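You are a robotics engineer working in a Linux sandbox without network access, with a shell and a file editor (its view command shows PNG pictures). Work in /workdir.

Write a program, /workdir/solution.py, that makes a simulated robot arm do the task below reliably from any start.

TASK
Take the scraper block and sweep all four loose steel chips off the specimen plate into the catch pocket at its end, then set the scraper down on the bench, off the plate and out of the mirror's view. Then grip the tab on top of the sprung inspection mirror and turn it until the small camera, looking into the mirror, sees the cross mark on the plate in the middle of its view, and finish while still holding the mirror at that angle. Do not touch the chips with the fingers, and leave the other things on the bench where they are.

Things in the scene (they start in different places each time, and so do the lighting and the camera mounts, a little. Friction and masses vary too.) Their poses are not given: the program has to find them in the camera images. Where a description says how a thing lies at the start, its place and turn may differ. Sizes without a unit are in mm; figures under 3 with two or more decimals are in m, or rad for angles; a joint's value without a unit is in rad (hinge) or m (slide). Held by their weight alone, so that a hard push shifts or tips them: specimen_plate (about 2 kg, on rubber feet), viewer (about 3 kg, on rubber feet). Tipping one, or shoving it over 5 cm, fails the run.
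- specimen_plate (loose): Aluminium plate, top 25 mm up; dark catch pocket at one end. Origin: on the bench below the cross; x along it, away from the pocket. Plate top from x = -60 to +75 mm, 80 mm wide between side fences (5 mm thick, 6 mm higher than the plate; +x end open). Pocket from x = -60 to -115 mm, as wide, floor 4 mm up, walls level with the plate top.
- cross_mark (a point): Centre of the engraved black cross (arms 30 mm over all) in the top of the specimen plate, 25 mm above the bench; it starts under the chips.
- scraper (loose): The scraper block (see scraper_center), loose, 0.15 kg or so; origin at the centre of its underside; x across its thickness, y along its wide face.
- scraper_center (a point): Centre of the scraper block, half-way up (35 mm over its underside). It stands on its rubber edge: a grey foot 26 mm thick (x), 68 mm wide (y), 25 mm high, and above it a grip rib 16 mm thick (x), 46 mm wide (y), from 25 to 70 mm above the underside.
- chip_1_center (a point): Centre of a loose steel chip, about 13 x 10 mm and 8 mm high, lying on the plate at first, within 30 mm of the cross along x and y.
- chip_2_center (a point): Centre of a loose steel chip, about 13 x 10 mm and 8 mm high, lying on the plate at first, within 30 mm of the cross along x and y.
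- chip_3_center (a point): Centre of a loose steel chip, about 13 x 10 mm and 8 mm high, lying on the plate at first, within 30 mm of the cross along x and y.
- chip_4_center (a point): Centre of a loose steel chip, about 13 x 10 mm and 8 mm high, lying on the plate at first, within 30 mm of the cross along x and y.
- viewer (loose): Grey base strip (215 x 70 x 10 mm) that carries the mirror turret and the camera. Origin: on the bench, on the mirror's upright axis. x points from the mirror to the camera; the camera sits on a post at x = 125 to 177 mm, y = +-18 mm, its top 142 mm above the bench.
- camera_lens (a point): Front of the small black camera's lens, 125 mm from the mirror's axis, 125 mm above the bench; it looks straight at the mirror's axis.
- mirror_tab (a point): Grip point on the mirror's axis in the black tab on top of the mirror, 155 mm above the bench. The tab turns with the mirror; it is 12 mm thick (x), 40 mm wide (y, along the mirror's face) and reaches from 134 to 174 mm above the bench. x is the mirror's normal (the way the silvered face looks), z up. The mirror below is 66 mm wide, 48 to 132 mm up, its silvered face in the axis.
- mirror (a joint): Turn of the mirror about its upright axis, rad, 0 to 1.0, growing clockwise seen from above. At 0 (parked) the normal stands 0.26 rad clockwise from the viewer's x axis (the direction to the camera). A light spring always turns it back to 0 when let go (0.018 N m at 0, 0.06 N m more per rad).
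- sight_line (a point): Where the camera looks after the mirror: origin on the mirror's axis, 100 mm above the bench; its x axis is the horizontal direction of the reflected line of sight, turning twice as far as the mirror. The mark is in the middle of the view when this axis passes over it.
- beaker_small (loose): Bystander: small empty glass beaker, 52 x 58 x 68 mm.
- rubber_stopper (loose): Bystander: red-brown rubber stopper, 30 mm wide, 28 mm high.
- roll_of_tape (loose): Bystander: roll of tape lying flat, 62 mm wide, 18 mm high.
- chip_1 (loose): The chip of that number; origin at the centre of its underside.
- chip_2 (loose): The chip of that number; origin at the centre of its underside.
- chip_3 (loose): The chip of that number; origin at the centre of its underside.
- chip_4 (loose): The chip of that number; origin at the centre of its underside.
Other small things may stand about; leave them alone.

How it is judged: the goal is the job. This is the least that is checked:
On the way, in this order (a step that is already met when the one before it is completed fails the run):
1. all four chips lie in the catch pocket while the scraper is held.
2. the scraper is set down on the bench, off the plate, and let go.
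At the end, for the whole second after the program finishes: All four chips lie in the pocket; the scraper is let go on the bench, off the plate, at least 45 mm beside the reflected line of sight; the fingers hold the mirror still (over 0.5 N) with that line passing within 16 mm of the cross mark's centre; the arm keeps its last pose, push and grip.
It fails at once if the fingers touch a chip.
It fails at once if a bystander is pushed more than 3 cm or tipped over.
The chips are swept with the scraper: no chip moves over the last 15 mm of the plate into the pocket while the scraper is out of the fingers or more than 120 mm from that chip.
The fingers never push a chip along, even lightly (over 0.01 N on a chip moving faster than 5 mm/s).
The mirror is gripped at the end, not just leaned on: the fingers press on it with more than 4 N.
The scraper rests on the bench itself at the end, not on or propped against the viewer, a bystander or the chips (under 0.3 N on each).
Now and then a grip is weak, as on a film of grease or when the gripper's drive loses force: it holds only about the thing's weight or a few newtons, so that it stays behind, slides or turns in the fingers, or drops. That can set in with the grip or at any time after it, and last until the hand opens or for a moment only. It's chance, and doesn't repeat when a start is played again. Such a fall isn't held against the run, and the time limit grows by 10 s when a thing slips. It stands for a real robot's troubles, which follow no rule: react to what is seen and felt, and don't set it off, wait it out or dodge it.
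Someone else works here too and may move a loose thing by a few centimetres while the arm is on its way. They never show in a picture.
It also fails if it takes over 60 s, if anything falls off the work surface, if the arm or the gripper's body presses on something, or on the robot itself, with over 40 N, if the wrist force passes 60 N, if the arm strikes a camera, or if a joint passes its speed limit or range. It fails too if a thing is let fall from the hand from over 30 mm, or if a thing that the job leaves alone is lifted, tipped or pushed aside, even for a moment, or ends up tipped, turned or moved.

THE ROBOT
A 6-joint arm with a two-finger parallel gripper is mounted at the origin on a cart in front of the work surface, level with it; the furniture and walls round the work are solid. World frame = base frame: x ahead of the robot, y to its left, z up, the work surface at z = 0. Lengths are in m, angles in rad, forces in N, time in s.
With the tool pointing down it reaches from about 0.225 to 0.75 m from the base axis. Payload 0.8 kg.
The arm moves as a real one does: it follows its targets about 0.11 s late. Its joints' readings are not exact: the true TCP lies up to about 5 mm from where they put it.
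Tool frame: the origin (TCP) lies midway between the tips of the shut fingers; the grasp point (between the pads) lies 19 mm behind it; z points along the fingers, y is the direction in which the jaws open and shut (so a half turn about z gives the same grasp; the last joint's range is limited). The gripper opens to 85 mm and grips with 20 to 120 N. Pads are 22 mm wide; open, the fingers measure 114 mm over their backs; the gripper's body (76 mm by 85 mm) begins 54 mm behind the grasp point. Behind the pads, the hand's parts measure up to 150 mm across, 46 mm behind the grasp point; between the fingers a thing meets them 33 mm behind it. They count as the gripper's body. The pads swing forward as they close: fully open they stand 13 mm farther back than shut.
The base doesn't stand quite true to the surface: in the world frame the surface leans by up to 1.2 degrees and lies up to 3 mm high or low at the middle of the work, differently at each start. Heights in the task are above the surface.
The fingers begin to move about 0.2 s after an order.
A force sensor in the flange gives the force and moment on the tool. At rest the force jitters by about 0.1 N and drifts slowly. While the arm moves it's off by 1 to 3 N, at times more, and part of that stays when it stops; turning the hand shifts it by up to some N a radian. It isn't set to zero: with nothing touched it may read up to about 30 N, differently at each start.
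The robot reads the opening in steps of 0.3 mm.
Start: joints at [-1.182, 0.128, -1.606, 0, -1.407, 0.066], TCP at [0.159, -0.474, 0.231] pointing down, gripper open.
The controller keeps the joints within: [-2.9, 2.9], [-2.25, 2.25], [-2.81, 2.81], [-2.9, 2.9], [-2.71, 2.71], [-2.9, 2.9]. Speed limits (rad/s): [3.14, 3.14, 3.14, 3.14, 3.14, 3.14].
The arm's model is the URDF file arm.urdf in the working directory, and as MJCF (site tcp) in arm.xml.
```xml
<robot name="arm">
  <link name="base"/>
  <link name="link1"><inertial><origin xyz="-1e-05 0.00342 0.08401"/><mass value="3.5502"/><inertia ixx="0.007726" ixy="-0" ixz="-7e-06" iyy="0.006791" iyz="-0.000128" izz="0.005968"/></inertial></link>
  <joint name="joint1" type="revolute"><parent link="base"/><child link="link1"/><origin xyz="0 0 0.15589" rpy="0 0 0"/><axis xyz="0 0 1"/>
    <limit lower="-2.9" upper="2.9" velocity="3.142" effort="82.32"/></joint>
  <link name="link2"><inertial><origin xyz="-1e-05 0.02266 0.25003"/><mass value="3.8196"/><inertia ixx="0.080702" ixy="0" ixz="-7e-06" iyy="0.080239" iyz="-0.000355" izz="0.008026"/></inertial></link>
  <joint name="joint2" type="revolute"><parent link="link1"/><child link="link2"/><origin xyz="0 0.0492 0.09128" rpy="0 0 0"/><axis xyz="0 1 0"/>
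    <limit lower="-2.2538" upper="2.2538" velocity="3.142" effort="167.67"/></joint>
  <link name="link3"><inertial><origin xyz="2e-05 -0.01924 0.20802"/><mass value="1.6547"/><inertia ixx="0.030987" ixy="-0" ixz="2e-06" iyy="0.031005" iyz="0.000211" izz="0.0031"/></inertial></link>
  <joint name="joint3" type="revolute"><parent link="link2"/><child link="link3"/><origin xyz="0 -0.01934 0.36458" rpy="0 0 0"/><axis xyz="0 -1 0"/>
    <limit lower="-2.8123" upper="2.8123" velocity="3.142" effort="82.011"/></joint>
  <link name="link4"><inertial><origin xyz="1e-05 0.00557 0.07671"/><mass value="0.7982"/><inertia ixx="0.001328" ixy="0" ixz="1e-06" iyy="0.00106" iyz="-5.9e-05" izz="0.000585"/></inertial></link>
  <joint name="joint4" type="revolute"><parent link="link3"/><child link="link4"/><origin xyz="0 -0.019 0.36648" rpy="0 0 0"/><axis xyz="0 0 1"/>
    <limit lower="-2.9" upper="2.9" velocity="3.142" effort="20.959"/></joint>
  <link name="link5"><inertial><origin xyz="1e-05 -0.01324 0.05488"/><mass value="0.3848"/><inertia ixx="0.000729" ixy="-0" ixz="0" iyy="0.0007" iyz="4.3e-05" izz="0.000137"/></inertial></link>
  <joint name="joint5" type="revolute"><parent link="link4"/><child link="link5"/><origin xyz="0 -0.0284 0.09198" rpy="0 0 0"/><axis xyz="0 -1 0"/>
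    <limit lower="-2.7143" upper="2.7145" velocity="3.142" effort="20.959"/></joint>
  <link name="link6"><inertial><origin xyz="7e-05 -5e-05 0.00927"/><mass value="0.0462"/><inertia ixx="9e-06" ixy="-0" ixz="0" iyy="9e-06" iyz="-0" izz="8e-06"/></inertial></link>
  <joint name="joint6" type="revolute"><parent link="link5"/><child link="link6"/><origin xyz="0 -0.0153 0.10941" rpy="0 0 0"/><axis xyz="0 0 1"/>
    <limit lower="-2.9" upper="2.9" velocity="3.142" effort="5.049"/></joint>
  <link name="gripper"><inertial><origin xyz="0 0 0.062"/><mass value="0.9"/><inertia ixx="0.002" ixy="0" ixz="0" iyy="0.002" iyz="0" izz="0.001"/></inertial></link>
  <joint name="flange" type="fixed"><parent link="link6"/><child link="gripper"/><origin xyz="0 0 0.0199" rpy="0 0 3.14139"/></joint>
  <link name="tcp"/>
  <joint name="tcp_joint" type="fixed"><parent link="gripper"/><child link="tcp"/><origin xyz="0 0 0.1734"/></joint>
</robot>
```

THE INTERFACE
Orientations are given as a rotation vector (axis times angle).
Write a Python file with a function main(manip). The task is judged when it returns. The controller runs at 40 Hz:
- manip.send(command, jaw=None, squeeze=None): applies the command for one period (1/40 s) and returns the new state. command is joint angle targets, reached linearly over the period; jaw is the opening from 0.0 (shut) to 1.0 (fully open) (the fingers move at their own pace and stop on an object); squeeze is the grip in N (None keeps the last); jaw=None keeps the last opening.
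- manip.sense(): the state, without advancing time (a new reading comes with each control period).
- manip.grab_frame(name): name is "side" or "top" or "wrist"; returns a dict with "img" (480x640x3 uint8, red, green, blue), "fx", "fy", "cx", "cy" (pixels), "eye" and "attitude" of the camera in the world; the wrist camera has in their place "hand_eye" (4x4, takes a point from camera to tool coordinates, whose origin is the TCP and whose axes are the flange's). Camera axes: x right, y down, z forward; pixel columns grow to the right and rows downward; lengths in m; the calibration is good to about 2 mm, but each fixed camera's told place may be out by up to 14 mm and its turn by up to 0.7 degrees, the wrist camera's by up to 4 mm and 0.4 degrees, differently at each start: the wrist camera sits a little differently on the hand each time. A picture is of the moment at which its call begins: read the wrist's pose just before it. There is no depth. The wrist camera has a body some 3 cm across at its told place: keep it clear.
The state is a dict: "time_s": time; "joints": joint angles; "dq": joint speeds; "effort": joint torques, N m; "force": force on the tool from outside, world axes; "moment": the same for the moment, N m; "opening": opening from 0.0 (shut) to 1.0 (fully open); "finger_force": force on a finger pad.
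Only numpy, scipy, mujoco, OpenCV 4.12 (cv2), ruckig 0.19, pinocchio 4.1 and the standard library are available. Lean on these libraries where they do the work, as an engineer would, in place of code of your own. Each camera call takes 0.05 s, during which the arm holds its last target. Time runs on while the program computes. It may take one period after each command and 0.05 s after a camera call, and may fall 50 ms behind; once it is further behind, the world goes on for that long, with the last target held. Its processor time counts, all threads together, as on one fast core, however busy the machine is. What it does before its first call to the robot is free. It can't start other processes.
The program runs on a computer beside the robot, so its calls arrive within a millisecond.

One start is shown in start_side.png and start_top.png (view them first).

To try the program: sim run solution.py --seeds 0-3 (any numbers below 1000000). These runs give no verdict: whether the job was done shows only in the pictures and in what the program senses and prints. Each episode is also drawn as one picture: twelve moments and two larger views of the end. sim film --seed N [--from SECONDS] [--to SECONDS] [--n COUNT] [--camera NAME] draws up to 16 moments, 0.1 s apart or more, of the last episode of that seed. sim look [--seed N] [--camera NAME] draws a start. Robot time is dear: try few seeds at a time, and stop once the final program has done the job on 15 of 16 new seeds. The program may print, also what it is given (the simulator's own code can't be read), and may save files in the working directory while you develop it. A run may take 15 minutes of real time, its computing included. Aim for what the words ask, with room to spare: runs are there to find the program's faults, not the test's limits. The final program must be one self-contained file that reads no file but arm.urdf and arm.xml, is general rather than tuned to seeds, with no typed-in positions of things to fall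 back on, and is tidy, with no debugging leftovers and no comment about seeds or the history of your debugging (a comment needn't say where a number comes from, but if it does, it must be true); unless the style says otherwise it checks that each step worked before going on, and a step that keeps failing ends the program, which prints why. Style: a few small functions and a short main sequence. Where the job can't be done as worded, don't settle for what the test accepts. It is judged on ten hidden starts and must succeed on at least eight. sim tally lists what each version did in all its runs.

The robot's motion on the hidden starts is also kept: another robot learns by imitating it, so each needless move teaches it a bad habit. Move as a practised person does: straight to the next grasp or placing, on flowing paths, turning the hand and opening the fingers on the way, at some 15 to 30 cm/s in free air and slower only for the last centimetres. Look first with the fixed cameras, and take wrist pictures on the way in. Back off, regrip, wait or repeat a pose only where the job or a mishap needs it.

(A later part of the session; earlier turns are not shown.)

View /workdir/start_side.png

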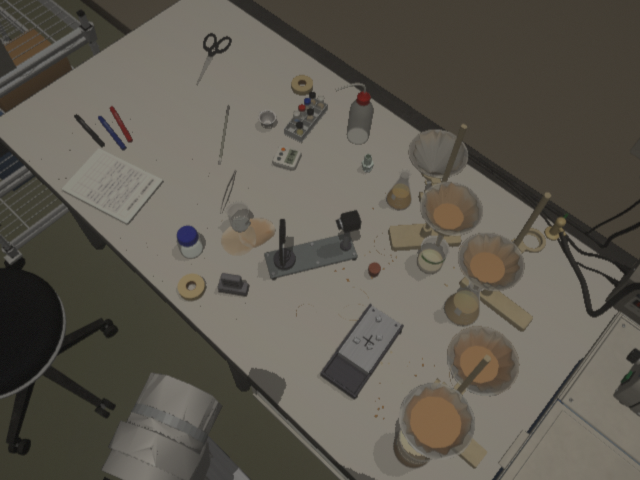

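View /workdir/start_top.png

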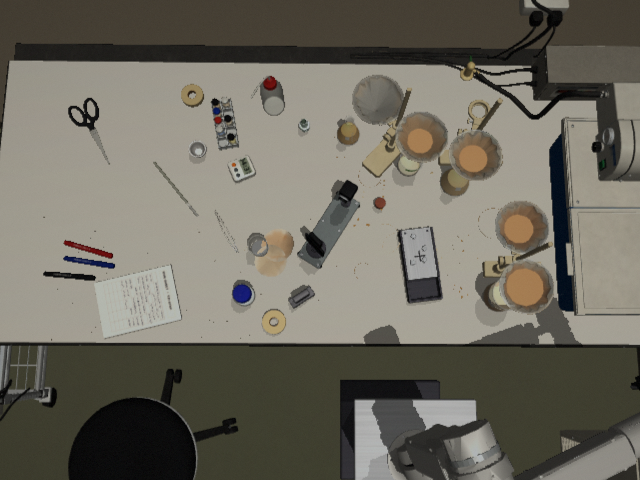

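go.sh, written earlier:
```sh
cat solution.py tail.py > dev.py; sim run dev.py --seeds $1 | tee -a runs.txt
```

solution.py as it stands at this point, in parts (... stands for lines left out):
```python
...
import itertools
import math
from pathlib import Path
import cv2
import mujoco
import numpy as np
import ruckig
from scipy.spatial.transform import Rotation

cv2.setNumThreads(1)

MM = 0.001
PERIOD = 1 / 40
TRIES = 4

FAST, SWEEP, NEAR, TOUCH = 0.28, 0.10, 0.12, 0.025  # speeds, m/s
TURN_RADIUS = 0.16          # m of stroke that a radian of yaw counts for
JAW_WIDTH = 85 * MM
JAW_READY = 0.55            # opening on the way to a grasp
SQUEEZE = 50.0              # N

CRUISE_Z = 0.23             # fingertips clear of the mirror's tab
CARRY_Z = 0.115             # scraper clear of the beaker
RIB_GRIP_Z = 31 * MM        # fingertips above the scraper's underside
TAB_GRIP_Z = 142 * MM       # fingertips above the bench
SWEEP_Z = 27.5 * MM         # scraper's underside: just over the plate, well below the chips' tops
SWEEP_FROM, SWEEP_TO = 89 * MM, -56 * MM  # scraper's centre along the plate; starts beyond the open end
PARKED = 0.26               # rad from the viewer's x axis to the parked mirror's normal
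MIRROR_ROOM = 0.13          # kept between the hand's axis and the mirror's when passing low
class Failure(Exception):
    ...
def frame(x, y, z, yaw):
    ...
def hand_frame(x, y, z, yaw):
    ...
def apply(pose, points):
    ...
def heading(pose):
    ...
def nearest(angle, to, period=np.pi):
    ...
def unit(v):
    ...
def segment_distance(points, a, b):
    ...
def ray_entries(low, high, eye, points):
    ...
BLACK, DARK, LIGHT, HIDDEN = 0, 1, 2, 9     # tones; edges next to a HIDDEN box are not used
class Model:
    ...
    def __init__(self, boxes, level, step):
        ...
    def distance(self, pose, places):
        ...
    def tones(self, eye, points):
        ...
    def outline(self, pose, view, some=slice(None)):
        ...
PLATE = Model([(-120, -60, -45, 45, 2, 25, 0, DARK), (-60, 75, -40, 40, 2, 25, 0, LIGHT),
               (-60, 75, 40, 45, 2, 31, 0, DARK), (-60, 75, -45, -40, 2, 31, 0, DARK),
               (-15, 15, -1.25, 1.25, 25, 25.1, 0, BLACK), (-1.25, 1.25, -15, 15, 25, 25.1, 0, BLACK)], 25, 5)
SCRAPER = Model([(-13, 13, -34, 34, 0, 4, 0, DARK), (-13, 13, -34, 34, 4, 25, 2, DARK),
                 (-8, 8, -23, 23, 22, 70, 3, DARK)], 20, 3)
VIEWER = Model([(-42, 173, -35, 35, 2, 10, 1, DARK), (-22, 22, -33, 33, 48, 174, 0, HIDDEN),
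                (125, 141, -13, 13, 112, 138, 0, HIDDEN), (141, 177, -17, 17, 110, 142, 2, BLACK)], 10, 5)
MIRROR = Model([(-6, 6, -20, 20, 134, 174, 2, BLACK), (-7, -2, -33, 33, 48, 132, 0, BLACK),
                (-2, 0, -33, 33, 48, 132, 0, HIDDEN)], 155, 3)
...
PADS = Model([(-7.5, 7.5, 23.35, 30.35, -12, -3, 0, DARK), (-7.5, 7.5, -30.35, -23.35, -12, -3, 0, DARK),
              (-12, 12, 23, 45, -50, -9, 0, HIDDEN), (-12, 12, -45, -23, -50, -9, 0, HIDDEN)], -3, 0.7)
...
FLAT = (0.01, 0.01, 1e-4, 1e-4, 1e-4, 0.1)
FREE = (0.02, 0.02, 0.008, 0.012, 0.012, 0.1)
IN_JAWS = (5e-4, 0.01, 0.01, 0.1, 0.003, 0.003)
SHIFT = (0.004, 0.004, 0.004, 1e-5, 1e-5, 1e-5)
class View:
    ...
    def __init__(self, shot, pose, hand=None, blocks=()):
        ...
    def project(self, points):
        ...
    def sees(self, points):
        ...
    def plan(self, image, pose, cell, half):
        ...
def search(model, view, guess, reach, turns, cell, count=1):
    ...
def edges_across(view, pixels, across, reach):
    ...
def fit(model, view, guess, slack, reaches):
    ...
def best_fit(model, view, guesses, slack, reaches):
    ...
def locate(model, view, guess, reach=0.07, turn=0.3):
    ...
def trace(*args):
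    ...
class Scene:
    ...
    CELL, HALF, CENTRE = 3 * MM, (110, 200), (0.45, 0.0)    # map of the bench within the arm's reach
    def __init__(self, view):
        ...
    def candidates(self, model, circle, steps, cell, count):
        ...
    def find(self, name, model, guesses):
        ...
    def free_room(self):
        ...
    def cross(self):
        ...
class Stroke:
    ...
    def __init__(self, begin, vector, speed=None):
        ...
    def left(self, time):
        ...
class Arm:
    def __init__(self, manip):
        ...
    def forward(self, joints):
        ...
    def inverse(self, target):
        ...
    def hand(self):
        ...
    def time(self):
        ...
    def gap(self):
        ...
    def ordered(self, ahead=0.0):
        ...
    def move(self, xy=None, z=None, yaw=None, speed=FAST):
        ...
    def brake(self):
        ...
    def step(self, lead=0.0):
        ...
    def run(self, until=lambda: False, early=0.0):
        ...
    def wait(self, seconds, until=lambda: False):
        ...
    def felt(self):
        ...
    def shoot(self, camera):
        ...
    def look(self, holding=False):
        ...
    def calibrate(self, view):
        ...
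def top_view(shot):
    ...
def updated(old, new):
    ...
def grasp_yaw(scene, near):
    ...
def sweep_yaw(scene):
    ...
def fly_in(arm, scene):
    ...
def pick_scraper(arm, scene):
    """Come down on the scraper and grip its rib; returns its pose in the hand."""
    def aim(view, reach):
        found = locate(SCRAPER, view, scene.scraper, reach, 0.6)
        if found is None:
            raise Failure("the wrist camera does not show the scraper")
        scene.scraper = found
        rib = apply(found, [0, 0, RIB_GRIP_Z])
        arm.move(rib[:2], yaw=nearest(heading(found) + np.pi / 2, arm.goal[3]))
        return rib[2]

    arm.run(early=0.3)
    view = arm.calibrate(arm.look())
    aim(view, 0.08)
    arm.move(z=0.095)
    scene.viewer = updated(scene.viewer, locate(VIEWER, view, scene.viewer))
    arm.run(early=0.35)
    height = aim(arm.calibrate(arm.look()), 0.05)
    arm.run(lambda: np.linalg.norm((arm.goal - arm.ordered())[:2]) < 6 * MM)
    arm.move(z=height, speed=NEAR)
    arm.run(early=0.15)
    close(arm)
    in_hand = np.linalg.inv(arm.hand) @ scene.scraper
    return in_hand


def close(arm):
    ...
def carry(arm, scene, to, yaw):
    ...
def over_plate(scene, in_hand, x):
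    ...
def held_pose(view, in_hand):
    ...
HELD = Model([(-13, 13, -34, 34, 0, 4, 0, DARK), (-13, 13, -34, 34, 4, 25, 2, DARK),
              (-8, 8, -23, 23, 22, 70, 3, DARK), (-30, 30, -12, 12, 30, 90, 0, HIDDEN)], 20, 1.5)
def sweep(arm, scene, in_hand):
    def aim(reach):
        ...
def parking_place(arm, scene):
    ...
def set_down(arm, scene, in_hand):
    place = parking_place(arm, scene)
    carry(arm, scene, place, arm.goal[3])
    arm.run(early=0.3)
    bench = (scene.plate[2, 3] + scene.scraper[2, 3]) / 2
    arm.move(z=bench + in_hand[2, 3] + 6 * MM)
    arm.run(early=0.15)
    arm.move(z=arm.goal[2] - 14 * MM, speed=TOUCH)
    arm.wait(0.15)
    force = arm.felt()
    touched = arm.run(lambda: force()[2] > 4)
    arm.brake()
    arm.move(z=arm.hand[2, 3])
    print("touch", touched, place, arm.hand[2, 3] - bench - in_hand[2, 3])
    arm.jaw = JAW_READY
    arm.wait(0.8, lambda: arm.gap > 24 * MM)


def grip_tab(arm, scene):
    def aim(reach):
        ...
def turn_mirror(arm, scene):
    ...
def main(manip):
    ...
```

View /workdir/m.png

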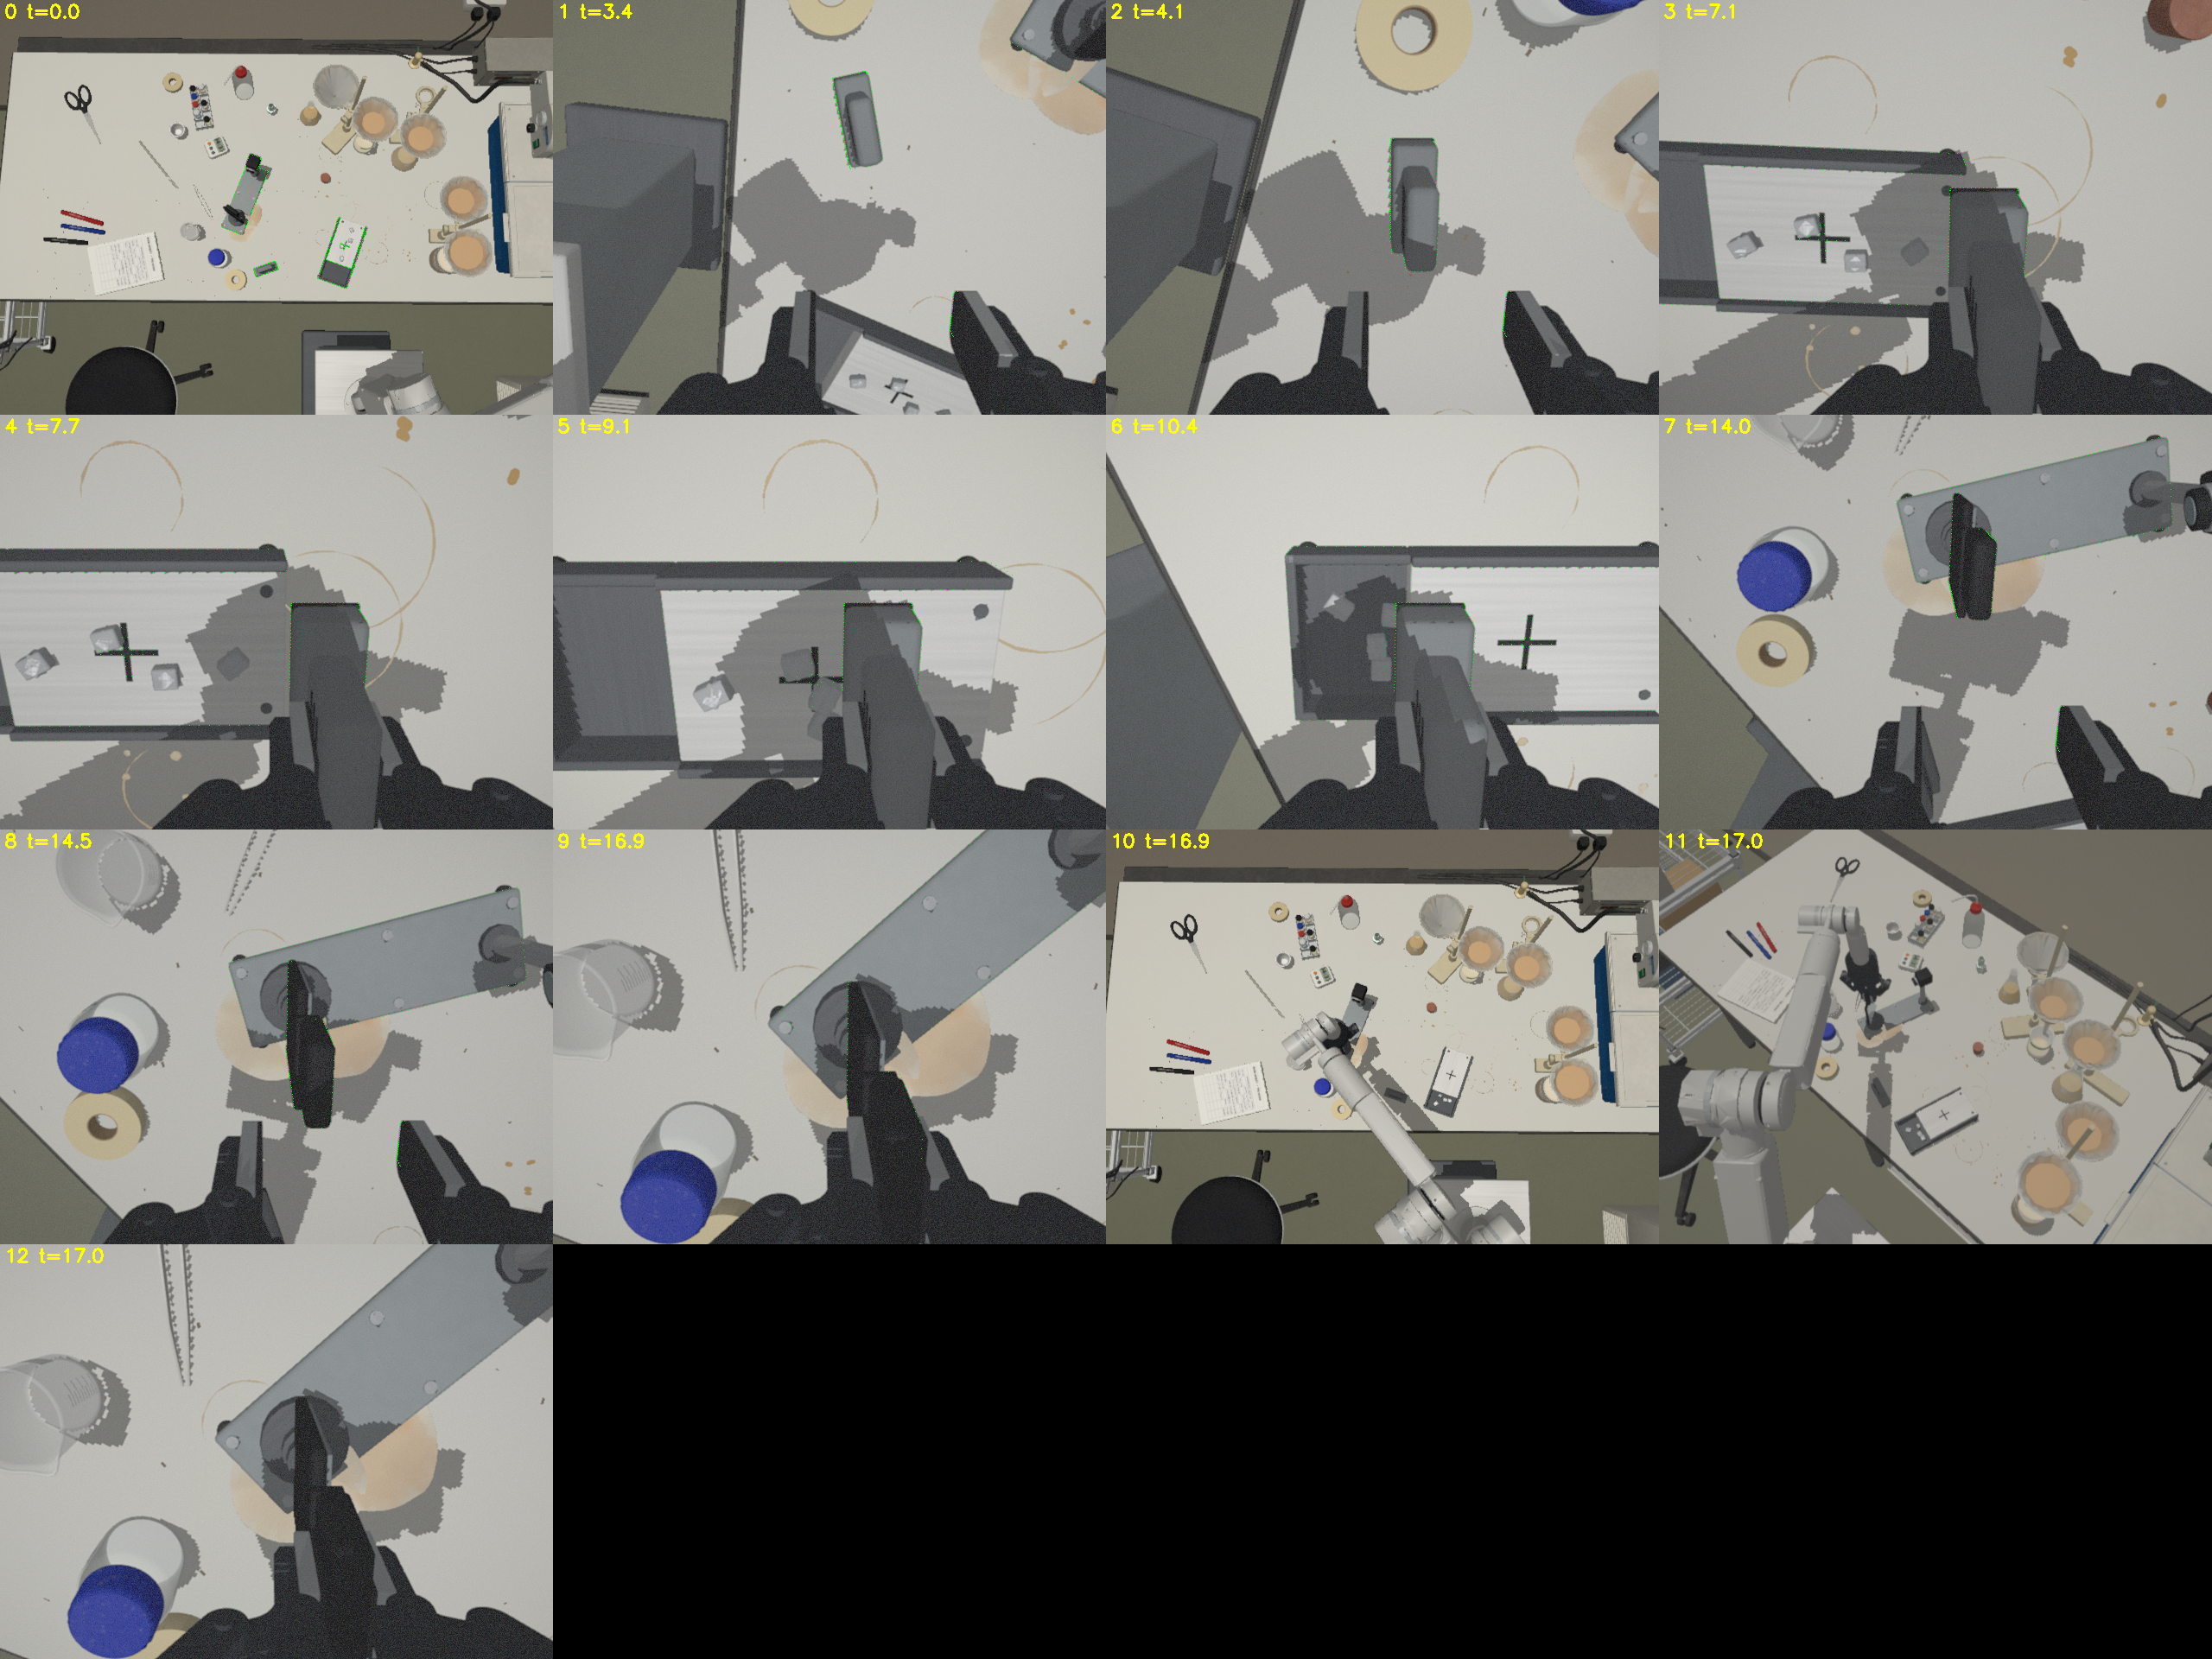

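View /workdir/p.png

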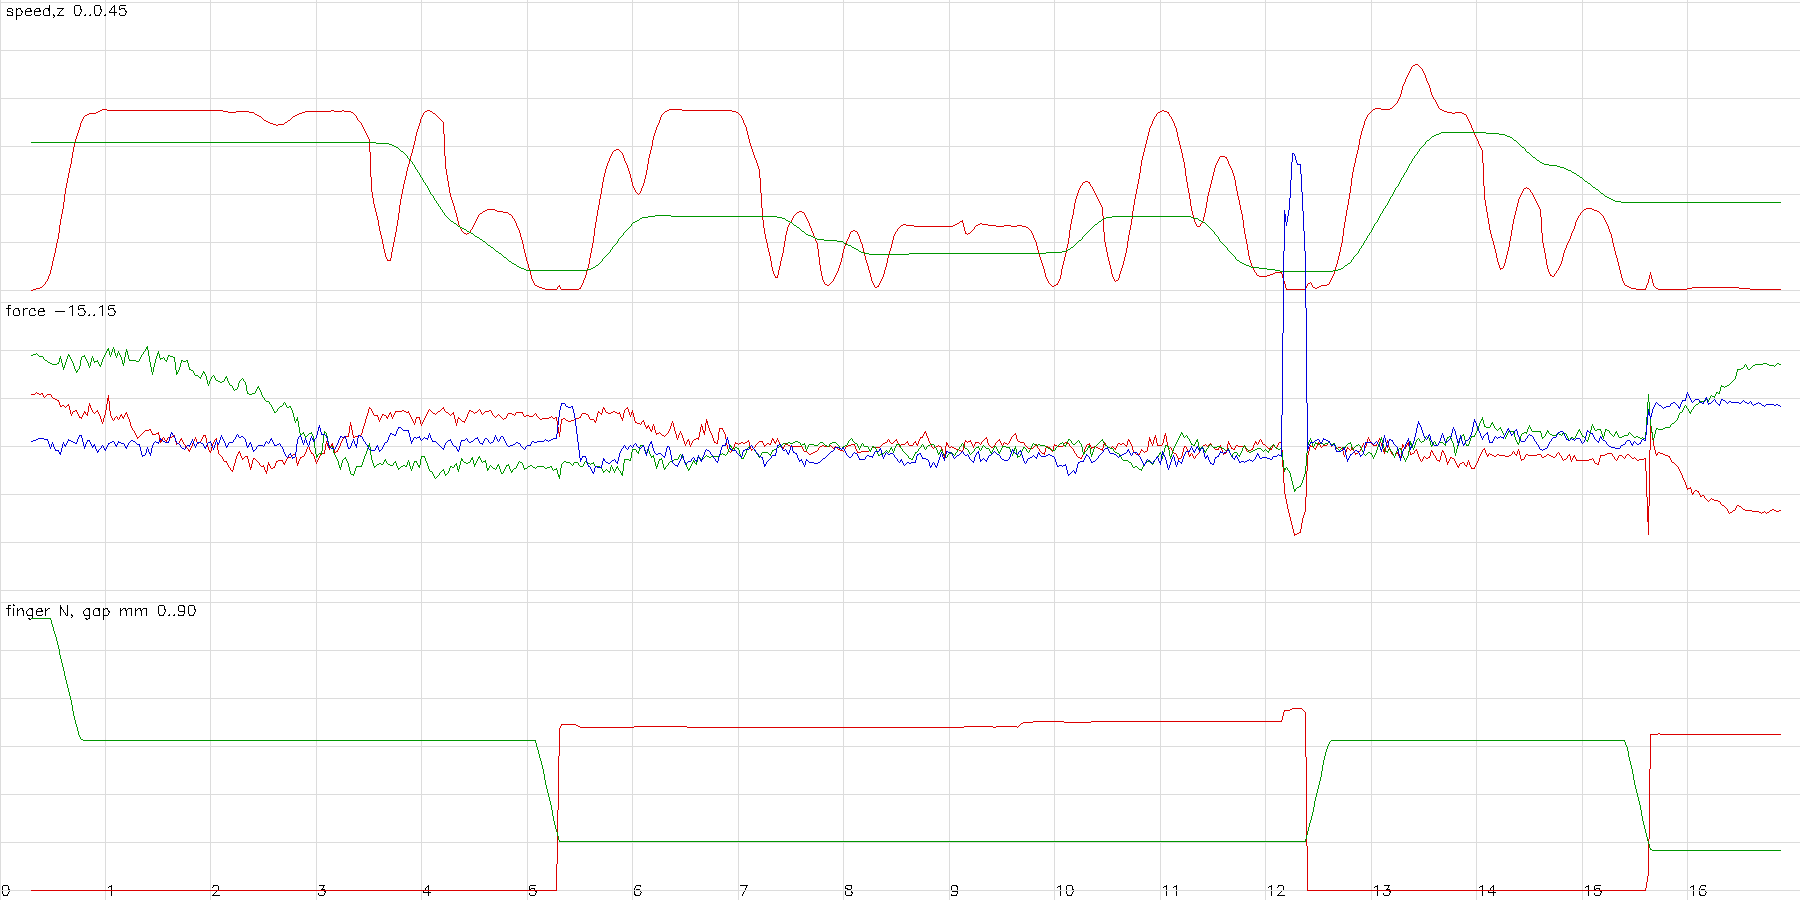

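```bash
cd /workdir; python3 - <<'E'
s=open('solution.py').read()
s=s.replace("""    in_hand = np.linalg.inv(arm.hand) @ scene.scraper
    return in_hand
""","""    return gripped(arm.hand, scene.scraper)


def gripped(hand, scraper):
    \"\"\"The scraper's pose in the hand, given that the pads centre it and square it up.\"\"\"
    pose = np.linalg.inv(hand) @ scraper
    up = unit(pose[:3, 2] * [1, 0, 1])
    pose[:3, :3] = np.c_[[0, 1, 0], np.cross(up, [0, 1, 0]), up]
    pose[1, 3] = 0
    return pose
""")
s=s.replace("0.28, 0.10, 0.12, 0.025","0.28, 0.10, 0.12, 0.012")
s=s.replace("in_hand[2, 3] + 6 * MM","in_hand[2, 3] + 3 * MM").replace("arm.goal[2] - 14 * MM","arm.goal[2] - 10 * MM")
s=s.replace("""    arm.brake()
    arm.move(z=arm.hand[2, 3])
""","""    arm.strokes = []
    arm.goal[2] = arm.hand[2, 3]
""")
open('solution.py','w').write(s)
E
sh go.sh 1-6; for f in $(grep REC runs.txt | tail -6 | awk '{print $2}'); do echo $f; python3 an.py $f; cp m.png data/$f.png; cp p.png data/${f}_p.png; done
```

```text
seed 1: ran (5.36 s, 0.18 s of it while the program computed)
  peaks (forces smoothed over 0.04 s; joint_speed as a share of its limit): {'wrist_N': 1.22, 'joint_speed': 0.53}
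  printed:
    Stopped: the hand's path is out of reach.
    REC r214937423 t=3.9
seed 2: ran (19.37 s, 0.19 s of it while the program computed)
  peaks (forces smoothed over 0.04 s; joint_speed as a share of its limit): {'wrist_N': 16.09, 'joint_speed': 0.34}; upsets: ['scraper was moved 19 mm at 4.0 s']
  printed:
    touch True [0.372 0.135] -0.003051670463477863
    normal -63.137422305757475
    REC r214963941 t=17.9
seed 3: ran (18.87 s, 0.24 s of it while the program computed)
  peaks (forces smoothed over 0.04 s; joint_speed as a share of its limit): {'wrist_N': 10.51, 'joint_speed': 0.42}; upsets: ['scraper was moved 25 mm at 2.7 s']
  printed:
    touch True [0.396 0.093] -0.00242391697883829
    normal -65.20629724461693
    REC r214956448 t=17.4
seed 4: ran (18.4 s, 0.35 s of it while the program computed)
  peaks (forces smoothed over 0.04 s; joint_speed as a share of its limit): {'wrist_N': 10.5, 'joint_speed': 0.36}
  printed:
    touch True [0.414 0.246] -0.001666254763165502
    normal -60.24548551981625
    REC r214960469 t=16.9
seed 5: ran (18.49 s, 0.27 s of it while the program computed)
  peaks (forces smoothed over 0.04 s; joint_speed as a share of its limit): {'wrist_N': 10.75, 'joint_speed': 0.49}
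  printed:
    touch True [0.369 0.165] -0.00042977130511994213
    normal -57.85672226508852
    REC r214969685 t=17.0
seed 6: ran (17.9 s, 0.28 s of it while the program computed)
  peaks (forces smoothed over 0.04 s; joint_speed as a share of its limit): {'wrist_N': 9.47, 'joint_speed': 0.41}
  printed:
    touch True [0.456 0.102] -0.0016361449180072735
    normal -50.92924582311202
    REC r214986223 t=16.4
seed 1 drawn, picture: /workdir/pics/film_10_1.png
seed 2 drawn, picture: /workdir/pics/film_10_2.png
seed 3 drawn, picture: /workdir/pics/film_10_3.png
seed 4 drawn, picture: /workdir/pics/film_10_4.png
seed 5 drawn, picture: /workdir/pics/film_10_5.png
seed 6 drawn, picture: /workdir/pics/film_10_6.png
6 run
r214937423
PLATE     0 t= 0.00   507.0   137.0     0.0    17.6     0.0    -0.0 q=1.00 
VIEWER    0 t= 0.00   543.1   406.2    -0.0   -34.4     0.0     0.0 q=0.99 
SCRAPER   0 t= 0.00   495.1   279.7     0.0   126.0     0.0    -0.0 q=0.99 
gaps []
r214963941
PLATE     0 t= 0.00   475.5    -7.8    -0.0   -16.9    -0.0    -0.0 q=1.00 
VIEWER    0 t= 0.00   517.7   217.7     0.0   -26.2     0.0     0.0 q=0.95 
SCRAPER   0 t= 0.00   415.4   336.3     0.0   142.9     0.0    -0.0 q=0.96 
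PADS      1 t= 3.49    -1.6    -0.5    -0.9     0.0     0.0     0.0 q=0.73 
SCRAPER   1 t= 3.49   398.2   330.1    -4.9   142.8     0.1    -0.0 q=0.98 
VIEWER    1 t= 3.49   502.0   212.5    -7.5   -26.2    -0.0    -0.1 q=0.95 
PADS      2 t= 4.19    -1.9    -0.9    -2.2     0.0     0.0     0.0 q=0.88 
SCRAPER   2 t= 4.19   415.5   319.3    -9.5   143.0    -0.1    -0.9 q=1.00 
HELD      3 t= 8.14   545.3   -16.6    86.7   -17.7    -0.2    -0.2 q=1.00 rel     0.6     0.5     3.0    -0.1    -0.1     0.5
PLATE     3 t= 8.14   462.1   -11.7    -8.6   -16.5    -0.3    -0.6 q=0.95 
HELD      4 t= 8.72   547.4   -36.5    50.8   -16.5    -0.1    -0.0 q=0.99 rel     0.6     0.4     2.8    -0.1    -0.1     0.7
PLATE     4 t= 8.72   462.0   -10.8    -8.7   -16.5    -0.2    -0.7 q=0.99 
HELD      5 t=10.09   485.7   -17.5    22.2   -16.6    -0.2    -0.4 q=0.99 rel     0.5     0.6     3.3    -0.1    -0.1     0.3
PLATE     5 t=10.09   461.4   -11.4    -8.7   -16.6     0.1    -0.7 q=0.91 
HELD      6 t=11.47   409.2     5.5    75.4   -16.6    -0.2    -0.1 q=0.99 rel     0.4     0.9     4.1    -0.1    -0.1     0.6
PLATE     6 t=11.47   462.1   -12.3    -7.9   -16.5    -0.0    -0.8 q=0.97 
PADS      7 t=15.07    -0.4    -0.7    -1.4     0.0    -0.0     0.0 q=0.77 
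VIEWER    7 t=15.07   502.3   213.3    -5.3   -26.5     0.3    -0.2 q=0.84 
MIRROR    7 t=15.07   502.4   211.3   -17.1   -40.7    -0.0    -1.2 q=0.96 tab [502.35 207.96 137.87]
PADS      8 t=15.62    -2.3    -0.7    -1.3     0.0     0.0     0.0 q=0.89 
VIEWER    8 t=15.62   502.1   214.7    -5.2   -26.3     0.6     0.0 q=0.94 
MIRROR    8 t=15.62   501.6   214.0    -9.0   -41.0     0.0    -0.9 q=0.98 tab [501.64 211.6  145.94]
VIEWER    9 t=17.87   501.3   215.0    -5.8   -26.2     0.2    -0.1 q=0.95 
MIRROR    9 t=17.87   501.6   215.1    -6.2   -63.1     0.2    -0.1 q=0.87 tab [502.17 214.77 148.83]
gaps []
r214956448
PLATE     0 t= 0.00   467.8   -42.5    -0.0     3.1    -0.0     0.0 q=1.00 
VIEWER    0 t= 0.00   568.8   305.9     0.0   -24.0    -0.0     0.0 q=0.98 
SCRAPER   0 t= 0.00   425.0   190.4     0.0    47.7     0.0     0.0 q=1.00 
PADS      1 t= 3.17    -0.0    -0.7    -1.6     0.0    -0.0     0.0 q=0.87 
SCRAPER   1 t= 3.17   411.4   226.0   -11.4    47.4    -0.1    -0.5 q=0.97 
VIEWER    1 t= 3.17   564.6   317.9     0.1   -23.4     0.1     0.0 q=0.92 
PADS      2 t= 3.87     0.1    -0.7    -1.8     0.0    -0.0     0.0 q=0.87 
SCRAPER   2 t= 3.87   412.2   225.2   -11.7    47.2    -0.1    -0.2 q=0.98 
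HELD      3 t= 6.92   544.5   -16.8    87.3     6.6    -0.2     0.6 q=0.98 rel    -0.2    -0.0     3.0     0.0    -0.1     0.7
PLATE     3 t= 6.92   465.6   -27.4    -7.7     3.3    -0.7     0.2 q=0.97 
HELD      4 t= 7.49   553.2   -21.7    51.4     3.4    -0.0     0.8 q=0.99 rel    -0.2    -0.1     2.8    -0.0    -0.1     0.8
PLATE     4 t= 7.49   466.0   -27.1    -6.9     3.3    -1.0     0.1 q=0.93 
HELD      5 t= 8.87   489.2   -25.4    24.1     3.3    -0.1     0.7 q=0.96 rel    -0.3     0.0     3.1    -0.1    -0.1     0.7
PLATE     5 t= 8.87   466.0   -27.5    -8.0     3.2    -0.6     0.1 q=0.79 
HELD      6 t=10.24   409.5   -30.2    75.6     3.3    -0.1     0.9 q=0.69 rel    -0.5     0.1     3.5     0.0    -0.0     0.9
PLATE     6 t=10.24   466.1   -27.9    -8.2     3.2    -0.5     0.1 q=0.94 
PADS      7 t=14.22    -0.2    -0.6    -1.5     0.0    -0.0     0.0 q=0.90 
VIEWER    7 t=14.22   566.0   321.6    -5.0   -24.4    -0.2    -0.2 q=0.85 
MIRROR    7 t=14.22   568.5   325.7     4.7   -40.1     0.5     1.4 q=0.70 tab [569.82 329.42 159.68]
PADS      8 t=14.77    -0.1    -0.7    -1.6     0.0    -0.0     0.0 q=0.88 
VIEWER    8 t=14.77   566.3   320.7    -7.0   -24.3    -0.4    -0.1 q=0.85 
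MIRROR    8 t=14.77   563.3   318.8    -9.2   -39.1    -0.1    -0.1 q=0.95 tab [563.04 318.59 145.82]
VIEWER    9 t=17.37   565.5   321.9    -7.7   -24.5    -0.4     0.2 q=0.97 
MIRROR    9 t=17.37   564.4   321.5    -7.4   -65.0    -0.1    -0.1 q=0.88 tab [564.11 321.25 147.64]
gaps []
r214960469
PLATE     0 t= 0.00   532.1    87.9    -0.0   -17.5    -0.0    -0.0 q=1.00 
VIEWER    0 t= 0.00   565.1   266.1     0.0   -20.8     0.0     0.0 q=0.94 
SCRAPER   0 t= 0.00   398.5   279.5     0.0   147.9     0.0    -0.0 q=0.98 
PADS      1 t= 3.48    -1.2    -1.6     0.4    -0.0    -0.0     0.0 q=0.95 
SCRAPER   1 t= 3.48   407.7   275.8    -1.5   148.7     0.2     0.1 q=0.99 
VIEWER    1 t= 3.48   621.4   239.2     0.0   -29.4     0.0     0.0 q=0.00 
PADS      2 t= 4.17    -1.2    -1.6     0.4    -0.0    -0.0     0.0 q=0.95 
SCRAPER   2 t= 4.17   407.6   274.9    -4.3   148.7     1.1    -0.3 q=0.98 
HELD      3 t= 7.25   600.4    73.7    86.2   -18.3     0.1     0.4 q=0.99 rel     0.6     0.7     2.5     0.1    -0.0     0.0
PLATE     3 t= 7.25   543.6    86.0    -0.7   -16.5     0.9     0.7 q=0.99 
HELD      4 t= 7.78   629.7    62.2    58.1   -16.5     0.1     0.3 q=0.99 rel     0.6     0.7     2.6     0.0    -0.0    -0.1
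PLATE     4 t= 7.78   544.0    86.3     0.3   -16.4     0.5     0.9 q=0.99 
HELD      5 t= 9.15   568.1    80.1    30.2   -16.3     0.1     0.3 q=0.95 rel     0.5     0.8     2.6     0.1    -0.0    -0.1
PLATE     5 t= 9.15   544.4    86.0     0.7   -16.4     0.2     1.3 q=0.95 
HELD      6 t=10.47   491.4   103.6    73.4   -16.4     0.1     0.5 q=0.97 rel     0.3     1.0     3.5     0.0    -0.0     0.1
PLATE     6 t=10.47   543.9    85.6    -0.8   -16.6     1.0     0.6 q=0.98 
PADS      7 t=14.03    -1.2    -1.6     0.3    -0.0    -0.0     0.0 q=0.94 
VIEWER    7 t=14.03   575.9   265.5    -3.4   -20.6     0.2    -0.1 q=0.93 
MIRROR    7 t=14.03   576.8   264.6    -7.9   -35.4     1.2    -0.0 q=0.99 tab [579.97 264.45 147.05]
PADS      8 t=14.57    -1.0    -1.6     0.4    -0.0    -0.0     0.0 q=0.81 
VIEWER    8 t=14.57   575.8   265.2    -4.9   -20.5     0.2    -0.0 q=0.90 
MIRROR    8 t=14.57   575.8   265.2    -7.9   -35.7     1.0    -0.6 q=0.96 tab [578.4  263.65 147.11]
VIEWER    9 t=16.90   575.9   265.1    -4.9   -20.5     0.4    -0.2 q=0.96 
MIRROR    9 t=16.90   579.0   266.9    -3.9   -59.8     0.3    -0.1 q=0.89 tab [579.82 266.61 151.1 ]
gaps []
r214969685
PLATE     0 t= 0.00   527.9    41.3    -0.0    -9.7    -0.0    -0.0 q=1.00 
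VIEWER    0 t= 0.00   552.8   379.3     0.0   -23.4    -0.0    -0.0 q=0.99 
SCRAPER   0 t= 0.00   463.7   206.0     0.0    54.6     0.0     0.0 q=0.99 
PADS      1 t= 3.49    -0.2    -0.4    -0.2    -0.0    -0.0     0.0 q=0.97 
SCRAPER   1 t= 3.49   463.2   208.1    -9.1    56.6     0.3    -0.4 q=1.00 
VIEWER    1 t= 3.49   551.0   382.8    -0.0   -23.6     0.1    -0.0 q=0.69 
PADS      2 t= 4.19    -0.7    -0.2     0.4    -0.0    -0.0     0.0 q=0.93 
SCRAPER   2 t= 4.19   462.2   208.0    -7.5    56.6     0.2    -0.7 q=0.98 
HELD      3 t= 6.99   599.9    45.2    84.9    -2.7    -0.2    -0.9 q=1.00 rel     0.3    -0.7     0.1    -0.1    -0.1    -0.3
PLATE     3 t= 6.99   529.2    45.5    -7.9    -8.8     0.3    -0.5 q=0.99 
HELD      4 t= 7.57   616.8    31.2    47.7    -8.8    -0.1    -0.9 q=0.99 rel     0.3    -0.7     0.0    -0.0    -0.1    -0.3
PLATE     4 t= 7.57   529.7    45.7    -7.1    -8.7    -0.1    -0.2 q=0.96 
HELD      5 t= 8.94   553.6    41.6    21.6    -8.7    -0.2    -0.9 q=1.00 rel     0.1    -0.3     1.3    -0.0    -0.1    -0.3
PLATE     5 t= 8.94   530.1    45.2    -6.5    -8.6    -0.4    -0.2 q=0.82 
HELD      6 t=10.29   474.6    53.8    70.4    -8.8    -0.2    -0.6 q=0.99 rel     0.1    -0.3     1.2    -0.1    -0.1    -0.1
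PLATE     6 t=10.29   529.7    44.4    -7.6    -8.8     0.4    -0.7 q=0.98 
PADS      7 t=14.22    -0.2    -0.3    -0.1    -0.0    -0.0     0.0 q=0.98 
VIEWER    7 t=14.22   551.5   383.0    -4.4   -22.2     0.2    -0.5 q=0.91 
MIRROR    7 t=14.22   551.6   382.4    -7.5   -36.7     0.3    -1.0 q=1.00 tab [552.48 379.66 147.49]
PADS      8 t=14.77    -0.4    -0.2     0.4    -0.0    -0.0     0.0 q=0.95 
VIEWER    8 t=14.77   551.3   383.1    -4.9   -22.1    -0.2    -0.5 q=0.91 
MIRROR    8 t=14.77   550.9   382.6    -6.3   -36.8     0.3    -1.2 q=0.98 tab [551.65 379.27 148.64]
VIEWER    9 t=16.99   551.0   382.4    -6.2   -22.1     0.1    -0.1 q=0.94 
MIRROR    9 t=16.99   551.6   382.2    -4.9   -57.8     0.5    -0.3 q=0.97 tab [553.05 381.35 150.06]
gaps []
r214986223
PLATE     0 t= 0.00   585.0   -34.1     0.0    -4.7     0.0    -0.0 q=1.00 
VIEWER    0 t= 0.00   535.4   235.5     0.0   -21.7     0.0     0.0 q=0.98 
SCRAPER   0 t= 0.00   403.4   203.5     0.0   136.0     0.0    -0.0 q=0.99 
PADS      1 t= 3.12    -0.3     0.6    -2.3     0.0    -0.0     0.0 q=0.88 
SCRAPER   1 t= 3.12   400.5   212.4     1.0   135.0     0.1    -0.2 q=1.00 
VIEWER    1 t= 3.12   529.4   243.5     0.0   -21.7     0.0     0.0 q=0.00 
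PADS      2 t= 3.83    -0.4     0.6    -2.3     0.0    -0.0     0.0 q=0.87 
SCRAPER   2 t= 3.83   400.1   211.1    -1.2   134.9     1.0    -0.8 q=0.99 
HELD      3 t= 7.12   652.8   -25.4    88.3    -6.6    -0.1     0.7 q=0.99 rel    -0.6     0.5     3.3     0.0    -0.1     0.5
PLATE     3 t= 7.12   579.6   -25.1     0.2    -4.9     1.0     0.3 q=1.00 
HELD      4 t= 7.67   667.8   -31.8    57.6    -4.8    -0.0     0.7 q=0.99 rel    -0.6     0.5     3.1     0.0    -0.1     0.5
PLATE     4 t= 7.67   580.4   -24.8     1.6    -4.8     0.3     0.4 q=0.98 
HELD      5 t= 9.03   604.2   -26.0    32.0    -4.7     0.0     0.6 q=0.91 rel    -0.6     0.6     3.3     0.0    -0.1     0.5
PLATE     5 t= 9.03   580.6   -25.0     1.6    -4.7     0.1     0.8 q=0.95 
HELD      6 t=10.35   524.5   -18.9    75.9    -4.7    -0.1     1.0 q=0.96 rel    -0.9     0.9     4.6     0.0    -0.1     0.8
PLATE     6 t=10.35   580.1   -25.4     0.2    -4.9     0.9     0.1 q=0.98 
PADS      7 t=13.82    -0.7     0.7    -1.8     0.0     0.0     0.0 q=0.82 
VIEWER    7 t=13.82   530.5   245.0    -1.5   -22.6     0.3     0.4 q=0.91 
MIRROR    7 t=13.82   530.9   244.6    -3.0   -37.3     1.4    -0.4 q=1.00 tab [534.57 243.47 152.  ]
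PADS      8 t=14.38    -0.3     0.6    -2.4     0.0    -0.0     0.0 q=0.87 
VIEWER    8 t=14.38   530.4   244.2    -2.0   -22.4     0.2    -0.2 q=0.91 
MIRROR    8 t=14.38   530.4   244.0    -4.3   -37.5     1.2    -0.9 q=0.98 tab [533.58 241.64 150.7 ]
VIEWER    9 t=16.40   530.4   244.4    -2.0   -22.4     0.5    -0.2 q=0.96 
MIRROR    9 t=16.40   531.1   245.1     0.1   -50.7     1.0    -0.6 q=0.90 tab [533.87 243.43 155.09]
gaps []
```

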